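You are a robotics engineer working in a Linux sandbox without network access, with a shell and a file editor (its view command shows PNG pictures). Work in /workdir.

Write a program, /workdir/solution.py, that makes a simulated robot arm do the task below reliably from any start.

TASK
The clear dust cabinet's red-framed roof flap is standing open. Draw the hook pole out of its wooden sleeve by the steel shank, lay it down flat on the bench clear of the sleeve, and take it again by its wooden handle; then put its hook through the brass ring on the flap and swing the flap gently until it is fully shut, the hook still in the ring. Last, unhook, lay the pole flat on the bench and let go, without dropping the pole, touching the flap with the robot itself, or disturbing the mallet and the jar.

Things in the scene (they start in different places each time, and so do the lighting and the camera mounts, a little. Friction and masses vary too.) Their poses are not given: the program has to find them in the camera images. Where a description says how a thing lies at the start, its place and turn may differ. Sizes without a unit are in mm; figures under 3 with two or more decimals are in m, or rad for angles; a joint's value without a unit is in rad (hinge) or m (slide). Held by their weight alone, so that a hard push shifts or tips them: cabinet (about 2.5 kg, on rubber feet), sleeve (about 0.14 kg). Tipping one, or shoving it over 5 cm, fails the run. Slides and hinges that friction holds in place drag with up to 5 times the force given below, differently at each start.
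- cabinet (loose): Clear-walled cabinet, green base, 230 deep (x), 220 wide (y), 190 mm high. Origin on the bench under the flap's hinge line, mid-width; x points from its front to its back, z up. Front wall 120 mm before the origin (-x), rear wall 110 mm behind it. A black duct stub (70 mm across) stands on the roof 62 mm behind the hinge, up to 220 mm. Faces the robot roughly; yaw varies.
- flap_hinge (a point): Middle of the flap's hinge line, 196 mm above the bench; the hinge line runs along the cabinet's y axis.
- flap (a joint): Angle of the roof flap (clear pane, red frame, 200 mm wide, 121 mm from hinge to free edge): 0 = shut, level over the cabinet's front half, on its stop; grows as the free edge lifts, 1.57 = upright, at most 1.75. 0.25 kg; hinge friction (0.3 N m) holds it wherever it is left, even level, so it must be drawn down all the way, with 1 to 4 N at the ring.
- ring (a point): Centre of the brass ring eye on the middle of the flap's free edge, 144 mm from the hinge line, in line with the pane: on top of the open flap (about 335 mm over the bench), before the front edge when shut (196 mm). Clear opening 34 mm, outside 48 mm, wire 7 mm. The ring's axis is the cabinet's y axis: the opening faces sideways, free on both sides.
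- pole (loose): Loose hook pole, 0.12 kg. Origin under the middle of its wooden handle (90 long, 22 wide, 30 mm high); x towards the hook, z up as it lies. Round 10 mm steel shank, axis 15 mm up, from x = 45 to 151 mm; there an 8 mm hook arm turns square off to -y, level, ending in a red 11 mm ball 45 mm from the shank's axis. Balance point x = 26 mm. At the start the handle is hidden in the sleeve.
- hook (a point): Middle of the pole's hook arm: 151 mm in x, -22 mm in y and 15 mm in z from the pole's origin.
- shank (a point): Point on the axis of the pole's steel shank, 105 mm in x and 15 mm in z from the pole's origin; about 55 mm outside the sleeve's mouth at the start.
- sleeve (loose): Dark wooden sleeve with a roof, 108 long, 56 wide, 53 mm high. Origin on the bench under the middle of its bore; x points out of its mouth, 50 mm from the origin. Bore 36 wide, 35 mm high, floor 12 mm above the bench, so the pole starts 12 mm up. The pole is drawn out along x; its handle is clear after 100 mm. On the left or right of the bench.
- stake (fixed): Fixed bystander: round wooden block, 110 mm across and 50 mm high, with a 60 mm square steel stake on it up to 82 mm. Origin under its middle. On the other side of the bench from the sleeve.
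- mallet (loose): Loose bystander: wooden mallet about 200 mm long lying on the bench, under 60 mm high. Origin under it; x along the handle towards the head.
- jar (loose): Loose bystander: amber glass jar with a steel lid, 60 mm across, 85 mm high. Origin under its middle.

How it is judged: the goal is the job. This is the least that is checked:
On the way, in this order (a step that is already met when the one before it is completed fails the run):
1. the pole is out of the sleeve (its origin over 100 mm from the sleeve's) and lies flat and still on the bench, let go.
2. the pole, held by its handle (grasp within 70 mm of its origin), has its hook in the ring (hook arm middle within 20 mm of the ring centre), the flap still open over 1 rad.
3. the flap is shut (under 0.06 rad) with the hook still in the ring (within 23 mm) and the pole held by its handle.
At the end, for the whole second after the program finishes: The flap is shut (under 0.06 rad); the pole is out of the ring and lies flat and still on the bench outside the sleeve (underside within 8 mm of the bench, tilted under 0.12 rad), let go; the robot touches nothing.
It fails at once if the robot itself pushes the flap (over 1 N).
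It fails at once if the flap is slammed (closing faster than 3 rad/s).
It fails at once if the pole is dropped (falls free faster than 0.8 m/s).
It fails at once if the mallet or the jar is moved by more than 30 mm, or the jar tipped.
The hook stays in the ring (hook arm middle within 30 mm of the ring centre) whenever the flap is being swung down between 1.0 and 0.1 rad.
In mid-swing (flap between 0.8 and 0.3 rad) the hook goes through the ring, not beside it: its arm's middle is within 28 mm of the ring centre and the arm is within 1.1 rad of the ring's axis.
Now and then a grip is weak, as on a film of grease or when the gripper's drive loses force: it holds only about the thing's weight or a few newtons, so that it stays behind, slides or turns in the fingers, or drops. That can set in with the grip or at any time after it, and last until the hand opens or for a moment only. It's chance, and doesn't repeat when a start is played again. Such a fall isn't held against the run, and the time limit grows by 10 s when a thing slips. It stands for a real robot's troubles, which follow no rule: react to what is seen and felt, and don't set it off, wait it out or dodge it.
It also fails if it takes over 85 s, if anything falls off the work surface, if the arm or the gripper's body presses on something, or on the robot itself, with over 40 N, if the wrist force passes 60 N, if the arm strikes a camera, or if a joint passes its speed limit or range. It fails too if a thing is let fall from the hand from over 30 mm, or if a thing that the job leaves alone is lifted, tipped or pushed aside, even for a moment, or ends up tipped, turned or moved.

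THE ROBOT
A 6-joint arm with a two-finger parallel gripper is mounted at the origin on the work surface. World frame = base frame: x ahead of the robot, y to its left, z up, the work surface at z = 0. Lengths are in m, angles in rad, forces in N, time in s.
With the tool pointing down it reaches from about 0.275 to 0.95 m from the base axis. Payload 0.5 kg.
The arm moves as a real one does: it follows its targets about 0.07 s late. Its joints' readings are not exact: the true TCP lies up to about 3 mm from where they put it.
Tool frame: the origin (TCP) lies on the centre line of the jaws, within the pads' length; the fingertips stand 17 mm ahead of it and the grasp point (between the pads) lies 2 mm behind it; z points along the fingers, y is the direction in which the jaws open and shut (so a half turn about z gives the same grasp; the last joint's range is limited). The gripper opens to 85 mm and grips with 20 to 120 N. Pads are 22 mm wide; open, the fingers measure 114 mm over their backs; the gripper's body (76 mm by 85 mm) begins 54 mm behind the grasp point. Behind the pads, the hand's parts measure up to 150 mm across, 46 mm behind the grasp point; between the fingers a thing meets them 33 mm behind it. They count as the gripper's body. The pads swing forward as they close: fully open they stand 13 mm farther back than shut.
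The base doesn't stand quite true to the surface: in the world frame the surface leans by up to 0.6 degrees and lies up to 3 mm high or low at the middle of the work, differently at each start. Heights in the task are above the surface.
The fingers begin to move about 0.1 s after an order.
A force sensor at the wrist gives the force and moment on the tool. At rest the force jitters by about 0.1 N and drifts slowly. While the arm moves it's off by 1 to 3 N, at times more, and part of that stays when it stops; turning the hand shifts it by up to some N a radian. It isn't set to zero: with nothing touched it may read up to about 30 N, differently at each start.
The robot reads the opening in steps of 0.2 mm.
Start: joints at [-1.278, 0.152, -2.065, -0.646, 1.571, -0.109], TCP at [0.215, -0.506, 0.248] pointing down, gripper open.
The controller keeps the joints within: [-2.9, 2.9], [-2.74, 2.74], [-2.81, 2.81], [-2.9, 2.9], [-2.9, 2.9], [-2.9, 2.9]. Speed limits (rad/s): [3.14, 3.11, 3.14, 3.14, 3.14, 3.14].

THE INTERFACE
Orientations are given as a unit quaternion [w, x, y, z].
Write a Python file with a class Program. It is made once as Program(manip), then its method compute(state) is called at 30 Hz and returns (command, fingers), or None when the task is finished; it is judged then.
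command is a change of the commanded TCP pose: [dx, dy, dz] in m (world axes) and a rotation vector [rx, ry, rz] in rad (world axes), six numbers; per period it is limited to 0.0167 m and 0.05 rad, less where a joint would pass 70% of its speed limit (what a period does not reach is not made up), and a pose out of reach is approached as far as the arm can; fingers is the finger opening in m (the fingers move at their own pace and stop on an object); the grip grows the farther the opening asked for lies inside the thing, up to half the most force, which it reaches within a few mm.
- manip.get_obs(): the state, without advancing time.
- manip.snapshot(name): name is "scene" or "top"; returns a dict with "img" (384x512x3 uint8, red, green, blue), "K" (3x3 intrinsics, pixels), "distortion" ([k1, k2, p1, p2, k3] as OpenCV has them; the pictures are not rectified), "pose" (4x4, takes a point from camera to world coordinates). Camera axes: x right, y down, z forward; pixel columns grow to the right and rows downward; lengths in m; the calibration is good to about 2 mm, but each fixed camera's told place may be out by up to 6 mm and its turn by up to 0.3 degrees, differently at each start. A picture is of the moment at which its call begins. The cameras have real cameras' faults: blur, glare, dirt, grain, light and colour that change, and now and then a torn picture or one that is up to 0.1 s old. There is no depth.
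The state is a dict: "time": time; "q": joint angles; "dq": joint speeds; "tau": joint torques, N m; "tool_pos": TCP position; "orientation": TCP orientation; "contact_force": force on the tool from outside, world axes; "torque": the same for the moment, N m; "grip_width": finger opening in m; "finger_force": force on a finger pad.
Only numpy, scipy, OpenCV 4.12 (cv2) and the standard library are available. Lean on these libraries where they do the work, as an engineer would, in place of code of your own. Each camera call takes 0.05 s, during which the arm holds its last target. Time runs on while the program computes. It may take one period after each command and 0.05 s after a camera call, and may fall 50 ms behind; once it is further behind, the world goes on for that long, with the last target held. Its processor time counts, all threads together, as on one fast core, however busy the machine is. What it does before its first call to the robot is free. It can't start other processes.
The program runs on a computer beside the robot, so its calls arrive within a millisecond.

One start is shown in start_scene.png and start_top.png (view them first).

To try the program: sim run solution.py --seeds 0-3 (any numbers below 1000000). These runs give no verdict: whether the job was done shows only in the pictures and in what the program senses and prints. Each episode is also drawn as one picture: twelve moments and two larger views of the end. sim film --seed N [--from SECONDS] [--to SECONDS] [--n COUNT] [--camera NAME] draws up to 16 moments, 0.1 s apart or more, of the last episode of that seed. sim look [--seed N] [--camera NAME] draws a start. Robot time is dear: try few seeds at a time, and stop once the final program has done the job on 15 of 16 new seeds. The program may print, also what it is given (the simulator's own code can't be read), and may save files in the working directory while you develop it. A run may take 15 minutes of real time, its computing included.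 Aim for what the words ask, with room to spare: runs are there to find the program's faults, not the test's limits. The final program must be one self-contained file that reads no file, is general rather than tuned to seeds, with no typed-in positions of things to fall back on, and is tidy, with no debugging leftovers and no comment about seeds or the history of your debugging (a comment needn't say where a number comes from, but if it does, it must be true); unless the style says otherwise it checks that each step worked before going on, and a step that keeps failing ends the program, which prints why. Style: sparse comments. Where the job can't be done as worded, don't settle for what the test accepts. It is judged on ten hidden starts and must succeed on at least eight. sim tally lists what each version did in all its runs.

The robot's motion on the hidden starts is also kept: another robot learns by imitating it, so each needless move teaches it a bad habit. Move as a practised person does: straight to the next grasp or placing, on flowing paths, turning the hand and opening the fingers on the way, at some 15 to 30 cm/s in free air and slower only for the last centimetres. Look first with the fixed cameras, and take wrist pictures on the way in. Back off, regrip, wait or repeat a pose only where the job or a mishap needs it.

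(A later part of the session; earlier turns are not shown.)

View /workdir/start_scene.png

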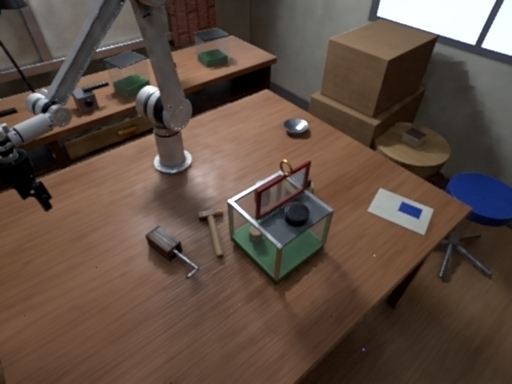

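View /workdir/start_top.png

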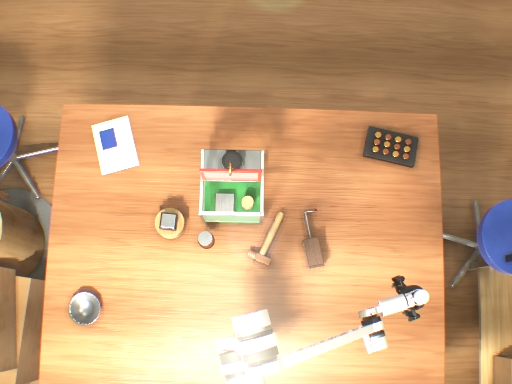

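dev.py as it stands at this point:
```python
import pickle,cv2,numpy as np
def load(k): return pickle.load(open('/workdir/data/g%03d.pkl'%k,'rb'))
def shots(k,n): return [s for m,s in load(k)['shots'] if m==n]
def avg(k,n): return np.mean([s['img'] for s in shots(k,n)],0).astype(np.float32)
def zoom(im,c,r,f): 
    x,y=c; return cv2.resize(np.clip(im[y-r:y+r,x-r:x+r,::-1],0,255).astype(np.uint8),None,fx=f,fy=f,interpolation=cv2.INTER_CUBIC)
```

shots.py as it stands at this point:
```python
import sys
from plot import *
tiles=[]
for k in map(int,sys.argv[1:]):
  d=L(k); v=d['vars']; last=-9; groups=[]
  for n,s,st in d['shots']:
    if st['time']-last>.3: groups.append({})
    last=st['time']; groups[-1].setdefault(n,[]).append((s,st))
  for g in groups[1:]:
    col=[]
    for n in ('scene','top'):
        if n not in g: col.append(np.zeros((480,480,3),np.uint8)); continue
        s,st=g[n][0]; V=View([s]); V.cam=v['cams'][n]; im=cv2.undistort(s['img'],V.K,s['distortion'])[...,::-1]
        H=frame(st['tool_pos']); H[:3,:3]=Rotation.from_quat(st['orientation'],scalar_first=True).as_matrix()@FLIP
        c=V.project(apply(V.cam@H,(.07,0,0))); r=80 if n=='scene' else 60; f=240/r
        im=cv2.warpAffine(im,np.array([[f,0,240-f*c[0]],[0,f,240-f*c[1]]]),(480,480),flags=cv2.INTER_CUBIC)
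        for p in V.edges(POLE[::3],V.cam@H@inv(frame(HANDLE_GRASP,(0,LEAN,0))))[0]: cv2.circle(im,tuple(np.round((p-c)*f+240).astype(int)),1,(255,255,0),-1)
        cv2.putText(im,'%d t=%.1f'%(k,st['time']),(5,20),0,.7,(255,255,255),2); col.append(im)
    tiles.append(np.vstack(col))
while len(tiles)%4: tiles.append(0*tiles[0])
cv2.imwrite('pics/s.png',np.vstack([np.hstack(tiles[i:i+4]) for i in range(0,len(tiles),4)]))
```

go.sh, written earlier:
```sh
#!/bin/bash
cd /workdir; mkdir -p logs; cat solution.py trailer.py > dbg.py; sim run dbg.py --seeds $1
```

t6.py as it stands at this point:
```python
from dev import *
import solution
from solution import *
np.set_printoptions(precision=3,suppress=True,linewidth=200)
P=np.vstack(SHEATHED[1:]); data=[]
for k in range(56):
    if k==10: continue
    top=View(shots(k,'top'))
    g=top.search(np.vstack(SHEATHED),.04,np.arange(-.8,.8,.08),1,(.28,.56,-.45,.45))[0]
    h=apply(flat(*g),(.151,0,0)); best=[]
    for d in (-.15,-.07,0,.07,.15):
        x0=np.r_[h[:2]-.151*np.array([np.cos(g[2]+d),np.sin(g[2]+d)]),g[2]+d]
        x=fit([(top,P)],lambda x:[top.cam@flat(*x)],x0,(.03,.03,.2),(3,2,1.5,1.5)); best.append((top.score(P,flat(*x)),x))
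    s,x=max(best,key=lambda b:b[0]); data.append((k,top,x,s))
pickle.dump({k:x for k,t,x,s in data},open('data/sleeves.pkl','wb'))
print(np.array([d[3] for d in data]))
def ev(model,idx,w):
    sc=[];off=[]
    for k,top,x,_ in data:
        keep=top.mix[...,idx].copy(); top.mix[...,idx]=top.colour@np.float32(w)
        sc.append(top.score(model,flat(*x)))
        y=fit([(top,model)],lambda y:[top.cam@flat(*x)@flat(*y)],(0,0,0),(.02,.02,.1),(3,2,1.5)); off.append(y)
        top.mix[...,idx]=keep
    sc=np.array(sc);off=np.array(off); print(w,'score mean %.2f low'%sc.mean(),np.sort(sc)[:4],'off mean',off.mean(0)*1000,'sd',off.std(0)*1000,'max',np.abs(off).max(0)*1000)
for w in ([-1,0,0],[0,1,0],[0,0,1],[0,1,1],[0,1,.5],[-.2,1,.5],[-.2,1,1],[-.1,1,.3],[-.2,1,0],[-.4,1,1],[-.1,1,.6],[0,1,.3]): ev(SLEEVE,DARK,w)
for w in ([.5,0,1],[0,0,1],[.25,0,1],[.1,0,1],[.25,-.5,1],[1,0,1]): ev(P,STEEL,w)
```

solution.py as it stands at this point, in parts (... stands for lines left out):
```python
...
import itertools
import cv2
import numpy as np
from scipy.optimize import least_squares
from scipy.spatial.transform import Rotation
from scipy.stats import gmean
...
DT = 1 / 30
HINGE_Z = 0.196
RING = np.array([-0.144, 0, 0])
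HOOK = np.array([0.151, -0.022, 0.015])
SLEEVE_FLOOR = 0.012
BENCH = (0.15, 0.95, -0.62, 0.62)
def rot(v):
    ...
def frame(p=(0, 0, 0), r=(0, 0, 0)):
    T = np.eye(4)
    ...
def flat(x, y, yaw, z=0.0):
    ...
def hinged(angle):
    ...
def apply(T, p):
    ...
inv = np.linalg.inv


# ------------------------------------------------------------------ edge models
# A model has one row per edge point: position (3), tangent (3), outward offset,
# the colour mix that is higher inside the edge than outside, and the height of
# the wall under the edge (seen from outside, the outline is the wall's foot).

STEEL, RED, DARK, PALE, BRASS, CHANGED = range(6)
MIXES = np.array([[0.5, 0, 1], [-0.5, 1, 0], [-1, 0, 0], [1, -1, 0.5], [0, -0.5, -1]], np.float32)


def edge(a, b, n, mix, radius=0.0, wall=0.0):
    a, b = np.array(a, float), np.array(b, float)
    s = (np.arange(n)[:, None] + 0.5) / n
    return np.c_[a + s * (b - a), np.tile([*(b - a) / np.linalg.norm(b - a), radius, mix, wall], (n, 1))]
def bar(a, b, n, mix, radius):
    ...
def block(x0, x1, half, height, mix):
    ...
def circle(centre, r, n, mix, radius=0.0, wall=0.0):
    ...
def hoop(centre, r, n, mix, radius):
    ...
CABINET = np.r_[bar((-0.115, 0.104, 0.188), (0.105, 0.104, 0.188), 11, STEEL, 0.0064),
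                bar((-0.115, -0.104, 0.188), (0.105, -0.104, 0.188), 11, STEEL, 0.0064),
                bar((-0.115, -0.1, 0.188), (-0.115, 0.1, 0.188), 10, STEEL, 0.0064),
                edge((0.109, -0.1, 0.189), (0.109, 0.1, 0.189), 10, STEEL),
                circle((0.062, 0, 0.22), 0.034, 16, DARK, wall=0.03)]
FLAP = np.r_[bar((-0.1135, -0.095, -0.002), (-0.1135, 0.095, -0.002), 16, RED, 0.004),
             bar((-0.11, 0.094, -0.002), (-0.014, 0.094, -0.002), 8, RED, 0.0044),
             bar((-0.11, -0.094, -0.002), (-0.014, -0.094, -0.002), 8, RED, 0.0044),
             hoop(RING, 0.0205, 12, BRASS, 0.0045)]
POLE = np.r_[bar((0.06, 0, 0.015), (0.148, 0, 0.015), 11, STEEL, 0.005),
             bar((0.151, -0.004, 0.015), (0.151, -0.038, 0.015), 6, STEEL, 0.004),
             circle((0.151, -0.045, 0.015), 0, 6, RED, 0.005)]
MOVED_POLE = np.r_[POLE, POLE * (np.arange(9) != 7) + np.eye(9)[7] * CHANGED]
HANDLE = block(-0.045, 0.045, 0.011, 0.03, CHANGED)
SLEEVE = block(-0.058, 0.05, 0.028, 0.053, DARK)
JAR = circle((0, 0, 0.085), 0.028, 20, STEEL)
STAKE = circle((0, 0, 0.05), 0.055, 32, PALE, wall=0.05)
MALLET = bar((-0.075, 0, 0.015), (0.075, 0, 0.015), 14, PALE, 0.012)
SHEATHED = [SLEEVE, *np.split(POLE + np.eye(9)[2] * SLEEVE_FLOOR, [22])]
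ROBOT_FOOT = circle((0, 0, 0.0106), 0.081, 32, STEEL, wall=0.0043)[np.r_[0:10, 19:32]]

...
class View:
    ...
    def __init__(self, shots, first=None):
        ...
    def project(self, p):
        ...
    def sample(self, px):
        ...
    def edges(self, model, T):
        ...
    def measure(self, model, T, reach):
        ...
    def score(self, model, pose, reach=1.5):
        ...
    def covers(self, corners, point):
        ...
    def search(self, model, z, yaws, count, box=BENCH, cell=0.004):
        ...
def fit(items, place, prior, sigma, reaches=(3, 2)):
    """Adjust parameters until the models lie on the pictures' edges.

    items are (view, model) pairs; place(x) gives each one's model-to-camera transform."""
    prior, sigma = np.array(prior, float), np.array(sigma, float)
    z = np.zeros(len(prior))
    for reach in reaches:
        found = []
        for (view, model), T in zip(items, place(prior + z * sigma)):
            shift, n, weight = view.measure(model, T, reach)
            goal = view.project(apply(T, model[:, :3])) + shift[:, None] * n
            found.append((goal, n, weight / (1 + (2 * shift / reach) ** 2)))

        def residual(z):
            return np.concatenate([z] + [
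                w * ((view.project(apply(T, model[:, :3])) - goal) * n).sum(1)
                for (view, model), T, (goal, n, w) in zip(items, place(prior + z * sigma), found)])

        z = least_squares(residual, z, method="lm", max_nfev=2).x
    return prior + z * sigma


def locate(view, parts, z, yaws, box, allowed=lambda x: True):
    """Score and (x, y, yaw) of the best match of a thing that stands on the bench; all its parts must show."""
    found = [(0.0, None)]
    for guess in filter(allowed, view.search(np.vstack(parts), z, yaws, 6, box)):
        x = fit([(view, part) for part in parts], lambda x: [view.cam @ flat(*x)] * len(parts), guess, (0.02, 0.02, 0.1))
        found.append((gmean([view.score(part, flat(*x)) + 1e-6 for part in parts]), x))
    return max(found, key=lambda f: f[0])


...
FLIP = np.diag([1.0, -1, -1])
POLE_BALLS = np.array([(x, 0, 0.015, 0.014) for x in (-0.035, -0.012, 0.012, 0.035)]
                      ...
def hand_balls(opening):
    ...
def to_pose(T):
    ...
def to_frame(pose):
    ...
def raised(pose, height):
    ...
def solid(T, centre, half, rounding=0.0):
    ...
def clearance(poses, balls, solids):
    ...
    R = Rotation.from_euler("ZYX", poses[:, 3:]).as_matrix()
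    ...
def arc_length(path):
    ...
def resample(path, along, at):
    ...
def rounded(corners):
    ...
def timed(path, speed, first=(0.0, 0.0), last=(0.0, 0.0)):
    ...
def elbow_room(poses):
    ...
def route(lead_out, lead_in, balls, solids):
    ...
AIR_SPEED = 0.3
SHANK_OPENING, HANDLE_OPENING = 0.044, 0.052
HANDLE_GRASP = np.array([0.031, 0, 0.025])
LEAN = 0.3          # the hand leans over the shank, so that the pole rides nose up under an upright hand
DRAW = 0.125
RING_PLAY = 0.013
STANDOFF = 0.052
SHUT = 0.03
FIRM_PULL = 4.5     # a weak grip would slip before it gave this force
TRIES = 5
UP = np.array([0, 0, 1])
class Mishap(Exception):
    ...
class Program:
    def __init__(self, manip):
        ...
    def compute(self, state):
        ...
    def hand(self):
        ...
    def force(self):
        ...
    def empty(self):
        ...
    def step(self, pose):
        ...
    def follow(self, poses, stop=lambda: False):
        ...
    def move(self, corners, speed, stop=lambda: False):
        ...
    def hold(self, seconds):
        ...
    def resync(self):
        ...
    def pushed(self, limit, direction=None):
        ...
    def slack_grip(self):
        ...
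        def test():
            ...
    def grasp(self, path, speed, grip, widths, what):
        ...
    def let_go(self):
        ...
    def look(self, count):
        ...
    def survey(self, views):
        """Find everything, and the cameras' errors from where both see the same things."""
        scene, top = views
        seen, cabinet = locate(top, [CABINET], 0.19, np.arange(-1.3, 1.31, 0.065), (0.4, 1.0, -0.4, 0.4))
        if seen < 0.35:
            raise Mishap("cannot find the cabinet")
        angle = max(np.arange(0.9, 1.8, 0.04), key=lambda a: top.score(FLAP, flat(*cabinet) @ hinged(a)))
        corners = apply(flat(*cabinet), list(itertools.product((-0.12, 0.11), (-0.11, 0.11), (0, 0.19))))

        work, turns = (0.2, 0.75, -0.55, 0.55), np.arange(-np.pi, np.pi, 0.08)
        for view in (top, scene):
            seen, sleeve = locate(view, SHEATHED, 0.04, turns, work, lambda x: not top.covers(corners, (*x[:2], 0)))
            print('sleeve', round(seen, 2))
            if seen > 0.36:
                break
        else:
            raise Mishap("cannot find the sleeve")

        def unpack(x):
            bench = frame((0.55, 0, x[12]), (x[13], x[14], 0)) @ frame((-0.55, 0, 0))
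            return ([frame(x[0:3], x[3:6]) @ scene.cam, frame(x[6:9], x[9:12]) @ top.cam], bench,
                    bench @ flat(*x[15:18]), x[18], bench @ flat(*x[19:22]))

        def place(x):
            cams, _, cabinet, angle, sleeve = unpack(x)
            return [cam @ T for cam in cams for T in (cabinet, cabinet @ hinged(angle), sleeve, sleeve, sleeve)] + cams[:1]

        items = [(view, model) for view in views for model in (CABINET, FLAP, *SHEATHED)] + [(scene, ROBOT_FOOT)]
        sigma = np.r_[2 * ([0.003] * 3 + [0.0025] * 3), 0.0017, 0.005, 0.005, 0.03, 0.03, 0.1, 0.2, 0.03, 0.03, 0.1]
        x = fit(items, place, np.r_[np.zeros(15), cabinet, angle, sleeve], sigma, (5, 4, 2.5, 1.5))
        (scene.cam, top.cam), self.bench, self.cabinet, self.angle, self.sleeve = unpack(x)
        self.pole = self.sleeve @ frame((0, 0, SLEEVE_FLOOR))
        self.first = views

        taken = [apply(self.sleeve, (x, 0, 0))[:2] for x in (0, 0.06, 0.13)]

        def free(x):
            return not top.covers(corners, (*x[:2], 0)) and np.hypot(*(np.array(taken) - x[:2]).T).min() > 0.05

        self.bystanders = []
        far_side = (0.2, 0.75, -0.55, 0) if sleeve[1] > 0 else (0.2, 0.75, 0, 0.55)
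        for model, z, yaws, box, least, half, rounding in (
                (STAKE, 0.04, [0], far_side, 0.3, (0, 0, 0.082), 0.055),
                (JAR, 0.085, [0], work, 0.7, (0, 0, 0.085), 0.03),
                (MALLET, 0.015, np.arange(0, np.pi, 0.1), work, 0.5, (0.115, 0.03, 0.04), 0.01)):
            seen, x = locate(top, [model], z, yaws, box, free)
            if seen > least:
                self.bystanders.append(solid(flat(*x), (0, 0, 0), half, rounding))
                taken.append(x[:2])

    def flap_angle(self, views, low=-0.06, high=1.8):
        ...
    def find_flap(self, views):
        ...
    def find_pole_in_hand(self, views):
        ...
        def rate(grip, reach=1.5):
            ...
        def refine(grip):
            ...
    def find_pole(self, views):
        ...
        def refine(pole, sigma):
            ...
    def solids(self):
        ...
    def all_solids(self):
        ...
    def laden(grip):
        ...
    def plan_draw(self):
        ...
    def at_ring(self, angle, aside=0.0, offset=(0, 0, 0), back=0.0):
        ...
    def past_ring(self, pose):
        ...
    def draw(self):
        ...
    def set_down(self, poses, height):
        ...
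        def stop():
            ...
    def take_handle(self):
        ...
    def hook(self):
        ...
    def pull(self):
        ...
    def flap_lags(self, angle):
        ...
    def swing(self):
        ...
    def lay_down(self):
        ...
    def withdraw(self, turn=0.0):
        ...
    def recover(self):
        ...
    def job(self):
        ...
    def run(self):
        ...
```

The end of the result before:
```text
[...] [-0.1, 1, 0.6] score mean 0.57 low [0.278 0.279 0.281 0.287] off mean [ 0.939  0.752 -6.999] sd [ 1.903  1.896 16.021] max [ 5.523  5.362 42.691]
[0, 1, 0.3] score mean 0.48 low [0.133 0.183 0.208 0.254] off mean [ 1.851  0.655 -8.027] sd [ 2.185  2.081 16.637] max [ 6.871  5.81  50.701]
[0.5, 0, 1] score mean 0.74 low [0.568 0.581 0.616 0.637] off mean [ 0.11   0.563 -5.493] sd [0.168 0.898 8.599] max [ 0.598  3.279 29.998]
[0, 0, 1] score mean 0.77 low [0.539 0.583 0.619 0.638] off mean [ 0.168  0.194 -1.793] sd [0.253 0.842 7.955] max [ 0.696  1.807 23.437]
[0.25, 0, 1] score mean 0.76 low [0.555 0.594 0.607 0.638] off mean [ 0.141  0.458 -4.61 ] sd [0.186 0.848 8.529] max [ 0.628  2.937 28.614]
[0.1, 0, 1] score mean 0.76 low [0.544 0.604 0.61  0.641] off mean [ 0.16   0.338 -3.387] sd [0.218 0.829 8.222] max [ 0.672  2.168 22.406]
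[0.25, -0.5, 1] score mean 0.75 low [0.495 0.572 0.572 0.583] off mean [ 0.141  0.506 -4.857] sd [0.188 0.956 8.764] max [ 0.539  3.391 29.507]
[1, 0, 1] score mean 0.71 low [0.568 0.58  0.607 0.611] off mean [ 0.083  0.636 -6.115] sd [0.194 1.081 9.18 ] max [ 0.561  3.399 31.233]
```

```bash
cd /workdir; python3 - <<'E'
s=open('solution.py').read()
def rep(a,b):
    global s
    assert s.count(a)==1,(a,s.count(a)); s=s.replace(a,b)
rep("STEEL, RED, DARK, PALE, BRASS, CHANGED = range(6)","STEEL, RED, DARK, PALE, BRASS, BROWN, CHANGED = range(7)")
rep("[[0.5, 0, 1], [-0.5, 1, 0], [-1, 0, 0], [1, -1, 0.5], [0, -0.5, -1]]","[[0.35, 0, 1], [-0.5, 1, 0], [-1, 0, 0], [1, -1, 0.5], [0, -0.5, -1], [-0.15, 1, 1]]")
rep("0.053, DARK)","0.053, BROWN)")
rep("(goal, n, weight / (1","(goal, n, 2 * weight / (1")
rep("guess, (0.02, 0.02, 0.1))","guess, (0.03, 0.03, 0.2), (3, 3, 2))")
open('solution.py','w').write(s)
E
cat > t7.py <<'E'
from dev import *
from solution import *
np.set_printoptions(precision=3,suppress=True,linewidth=200)
ref=pickle.load(open('data/sleeves.pkl','rb'))
for k in range(56):
    top=View(shots(k,'top')); parts=SHEATHED; r=[]
    for i,g in enumerate(top.search(np.vstack(parts),.04,np.arange(-np.pi,np.pi,.08),6,(.2,.75,-.55,.55))):
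        x=fit([(top,p) for p in parts],lambda x:[top.cam@flat(*x)]*3,g,(.03,.03,.2),(3,3,2))
        r.append((gmean([top.score(p,flat(*x))+1e-6 for p in parts]),i,x))
    r.sort(key=lambda r:-r[0]); other=max(s for s,i,x in r if np.abs(x-r[0][2]).max()>.05)
    print(k,'%.2f %.2f'%(r[0][0],other),r[0][1],(r[0][2]-ref.get(k,0))*1000)
E
python3 t7.py | paste - - ; python3 - <<'E'
from dev import *
from solution import *
for i in range(3):
    top=View(shots(10,'top')[i:i+1]); print(locate(top,SHEATHED,.04,np.arange(-np.pi,np.pi,.08),(.2,.75,-.55,.55)))
E
```

```text
0 0.72 0.38 0 [  1.614   5.123 -49.535]	1 0.77 0.35 0 [ 0.466  1.208 -9.673]
2 0.72 0.44 0 [ -0.634   2.297 -22.234]	3 0.79 0.47 0 [-0.333 -0.267  1.358]
4 0.74 0.51 0 [ -0.105   0.916 -10.149]	5 0.64 0.43 0 [-0.17   0.737 -6.868]
6 0.65 0.37 0 [-0.114 -1.892 17.082]	7 0.72 0.37 0 [-0.32  -0.432  5.808]
8 0.72 0.53 0 [-1.936 -1.39  20.548]	9 0.48 0.41 0 [-1.489 -2.228 25.718]
10 0.40 0.29 3 [699.742 537.289 289.115]	11 0.79 0.38 0 [  0.33    1.933 -17.076]
12 0.68 0.48 0 [-0.693 -0.548  5.481]	13 0.57 0.32 0 [-0.161  0.402 -5.927]
14 0.77 0.31 0 [ 0.005  0.32  -2.683]	15 0.75 0.38 0 [  0.944   1.076 -12.722]
16 0.62 0.29 0 [-0.416  0.623 -4.271]	17 0.57 0.25 0 [-0.649 -1.004 10.337]
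18 0.72 0.29 0 [ 0.115  0.193 -5.241]	19 0.76 0.32 0 [-0.329  0.889 -8.571]
20 0.66 0.29 0 [-0.269 -1.396 15.376]	21 0.74 0.45 0 [ -0.943   2.357 -24.139]
22 0.73 0.38 0 [-0.106  0.804 -5.7  ]	23 0.66 0.46 0 [-0.353 -3.466 30.534]
24 0.82 0.50 0 [ -0.176   1.304 -11.883]	25 0.59 0.36 0 [  0.719   3.651 -37.889]
26 0.68 0.37 0 [ 0.72  -0.402  6.066]	27 0.78 0.42 0 [ 1.22   0.395 -6.493]
28 0.72 0.49 0 [  0.826   2.162 -21.536]	29 0.75 0.45 0 [  0.172   2.681 -24.543]
30 0.75 0.34 0 [-0.54   0.935 -8.478]	31 0.61 0.34 0 [ 0.14   0.973 -6.446]
32 0.73 0.49 0 [ 0.577  0.897 -9.455]	33 0.78 0.40 0 [  1.      1.245 -11.786]
34 0.70 0.47 0 [  0.166   2.397 -21.767]	35 0.70 0.42 0 [ 0.792 -0.995 10.906]
36 0.77 0.34 0 [  0.832   1.467 -13.14 ]	37 0.73 0.32 0 [  1.237   1.253 -15.925]
38 0.70 0.44 0 [-1.361 -1.392 19.574]	39 0.77 0.34 0 [ 0.054  0.399 -2.47 ]
40 0.77 0.44 0 [ 0.507 -1.61  14.483]	41 0.81 0.29 0 [ 0.351 -0.866  8.126]
42 0.74 0.44 0 [-0.047  0.912 -5.02 ]	43 0.82 0.46 0 [  1.388   2.15  -22.861]
44 0.72 0.43 0 [ -0.521   4.877 -43.307]	45 0.73 0.57 0 [-0.898  0.083 -1.275]
46 0.70 0.48 0 [  1.034   2.38  -24.666]	47 0.71 0.41 0 [-0.159  0.15   0.072]
48 0.74 0.37 0 [ -0.197   2.234 -22.587]	49 0.72 0.40 0 [  0.375   2.116 -17.526]
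50 0.77 0.48 0 [ 0.156 -0.997  9.464]	51 0.70 0.51 0 [-0.278 -2.99  27.099]
52 0.81 0.39 0 [ -0.212   2.637 -22.607]	53 0.70 0.39 0 [ -0.542   4.868 -44.434]
54 0.58 0.20 0 [-1.017  0.73  -7.153]	55 0.72 0.53 0 [  1.225   3.44  -33.342]
(np.float64(0.3795748622242668), array([0.69967077, 0.53717697, 0.29023164]))
(np.float64(0.349984284307565), array([0.70162005, 0.53752967, 0.28501181]))
(np.float64(0.37743939945970467), array([0.69991562, 0.53805733, 0.27356918]))
```

```bash
cd /workdir; sed -i 's/if seen > 0.36:/if seen > 0.45:/' solution.py; ./go.sh 3,10,25
```

```text
seed 3: ran (20.65 s, 0.7 s of it while the program computed)
  peaks (forces smoothed over 0.04 s; joint_speed as a share of its limit): {'wrist_N': 30.12, 'joint_speed': 0.35}
  printed:
    /workdir/logs/r001.pkl
    sleeve 0.74
    down True -0.8
    in hand [-0.   2.2 -0.2] [31.3 -1.6 27. ] -0.315 [0.39, 0.5]
    lag 0.039 0.049
    lag 0.038 0.043
    lag 0.046 0.047
    stop felt -0.06 1.8 -0.4
    flap 0.019 [ 0.3 -0.1  4.1]
    wide 0.41330763496153633
    in hand [-3.9  0.7  2.6] [34.5 -2.3 25.6] -0.335 [0.44, 0.4]
    down True -3.7
    flap 0.02 [0.2 0.1 2.7]
    pole 0.61 [ 4.  -0.5  0.2]
    done: the flap is shut and the pole lies on the bench
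seed 10: ran (31.16 s, 1.86 s of it while the program computed)
  peaks (forces smoothed over 0.04 s; joint_speed as a share of its limit): {'wrist_N': 32.57, 'joint_speed': 0.71}
  printed:
    /workdir/logs/r002.pkl
    sleeve 0.68
    down True -3.1
    in hand [-3.5 -2.1 -1.5] [34.7  2.  24.4] -0.292 [0.41, 0.47]
    lag 0.096 0.06
    flap 1.402 [-0.3 -0.3  0.9]
    wide 0.30880143145940014
    in hand [ 16.1   0.8 -42.8] [19.9  1.8 23.6] 0.074 [0.34, 0.4]
    11.8 s: the flap does not follow the hook
    flap 1.402 [-0.4 -0.3  1.3]
    wide 0.3672370567463994
    in hand [0.  0.2 0. ] [19.8  1.9 22.6] 0.082 [0.34, 0.4]
    down True -3.1
    pole 0.51 [-6.4  9.3 -0. ]
    flap 1.363 [-0.9 -0.3 -2.5]
    wide 0.3934298362133658
    in hand [-2.1 -1.7  4.4] [32.1  1.6 26.3] -0.351 [0.36, 0.45]
    lag 0.035 0.053
    stop felt -0.039 5.9 1.5
    flap 0.045 [-0.8 -0.3 -1.4]
    wide 0.25310787904854315
    in hand [ 66.1   1.6 -98.9] [-43.   -0.8  24.7] 0.311 [0.27, 0.39]
    flap 0.137 [-13.2   0.1   4.4]
    wide 0.22612485400782353
    in hand [ -45.8    4.7 -119.1] [-80.5  -3.6  24.1] 0.905 [0.26, 0.54]
    26.3 s: the flap does not follow the hook
    flap 0.092 [-4.3 -0.2 -0. ]
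    wide 0.3332890951102932
    in hand [-23.9   1.1  -4. ] [-70.8  -4.3  24.2] 1.001 [0.21, 0.48]
    down True 127.5
    29.1 s: the pole fell, or struck something, on the way to the bench
    flap 0.063 [ 4.6  0.1 -3.3]
    wide 0.20303186884534155
    in hand [-242.2    4.5   25.1] [-60.   -6.1  25.9] 0.959 [0.29, 0.55]
    Traceback (most recent call last):
      File "/workdir/dbg.py", line 861, in compute
        try: r = super().compute(st)
                 ~~~~~~~~~~~~~~~^^^^
      File "/workdir/dbg.py", line 384, in compute
        command = next(self.steps, None)
      File "/workdir/dbg.py", line 838, in run
        yield from self.recover()
      File "/workdir/dbg.py", line 793, in recover
        yield from self.lay_down()
      File "/workdir/dbg.py", line 772, in lay_down
        path = np.r_[out[:-1], onward, [raised(goal, -0.01)]]
               ~~~~~^^^^^^^^^^^^^^^^^^^^^^^^^^^^^^^^^^^^^^^^^
    ValueError: all the input arrays must have same number of dimensions, but the array at index 0 has 1 dimension(s) and the array at index 1 has 2 dimension(s)
seed 25: ran (22.03 s, 0.38 s of it while the program computed)
  peaks (forces smoothed over 0.04 s; joint_speed as a share of its limit): {'wrist_N': 12.95, 'joint_speed': 0.33}
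  printed:
    /workdir/logs/r003.pkl
    sleeve 0.59
    down True -3.1
    in hand [-1.4  1.1 -2.6] [33.4 -0.2 28.6] -0.314 [0.43, 0.43]
    lag 0.03 0.064
    no stop felt 6.0 -1.5
    flap -0.026 [-0.2 -0.2  1. ]
    in hand [-0.7 -0.8  5.1] [33.1  0.8 29. ] -0.359 [0.3, 0.62]
    down True -5.4
    flap -0.023 [ 0.2 -0.1  2.2]
    pole 0.41 [ 1.8 -2.1 -0.2]
    done: the flap is shut and the pole lies on the bench
seed 3 drawn, picture: /workdir/pics/film_60_3.png
seed 10 drawn, picture: /workdir/pics/film_60_10.png
seed 25 drawn, picture: /workdir/pics/film_60_25.png
3 run
```

```bash
cd /workdir; python3 plot.py 2; cp pics/p.png pics/p2.png; python3 plot.py 1; python3 shots.py 2; cp pics/s.png pics/s2.png; python3 - <<'E'
import cv2
a=cv2.imread('pics/s2.png'); print(a.shape); cv2.imwrite('pics/s2.png',cv2.resize(a,None,fx=.75,fy=.75,interpolation=cv2.INTER_AREA))
E
```

View /workdir/pics/p.png

View /workdir/pics/p2.png

View /workdir/pics/s2.png

```text
(2880, 1920, 3)
```

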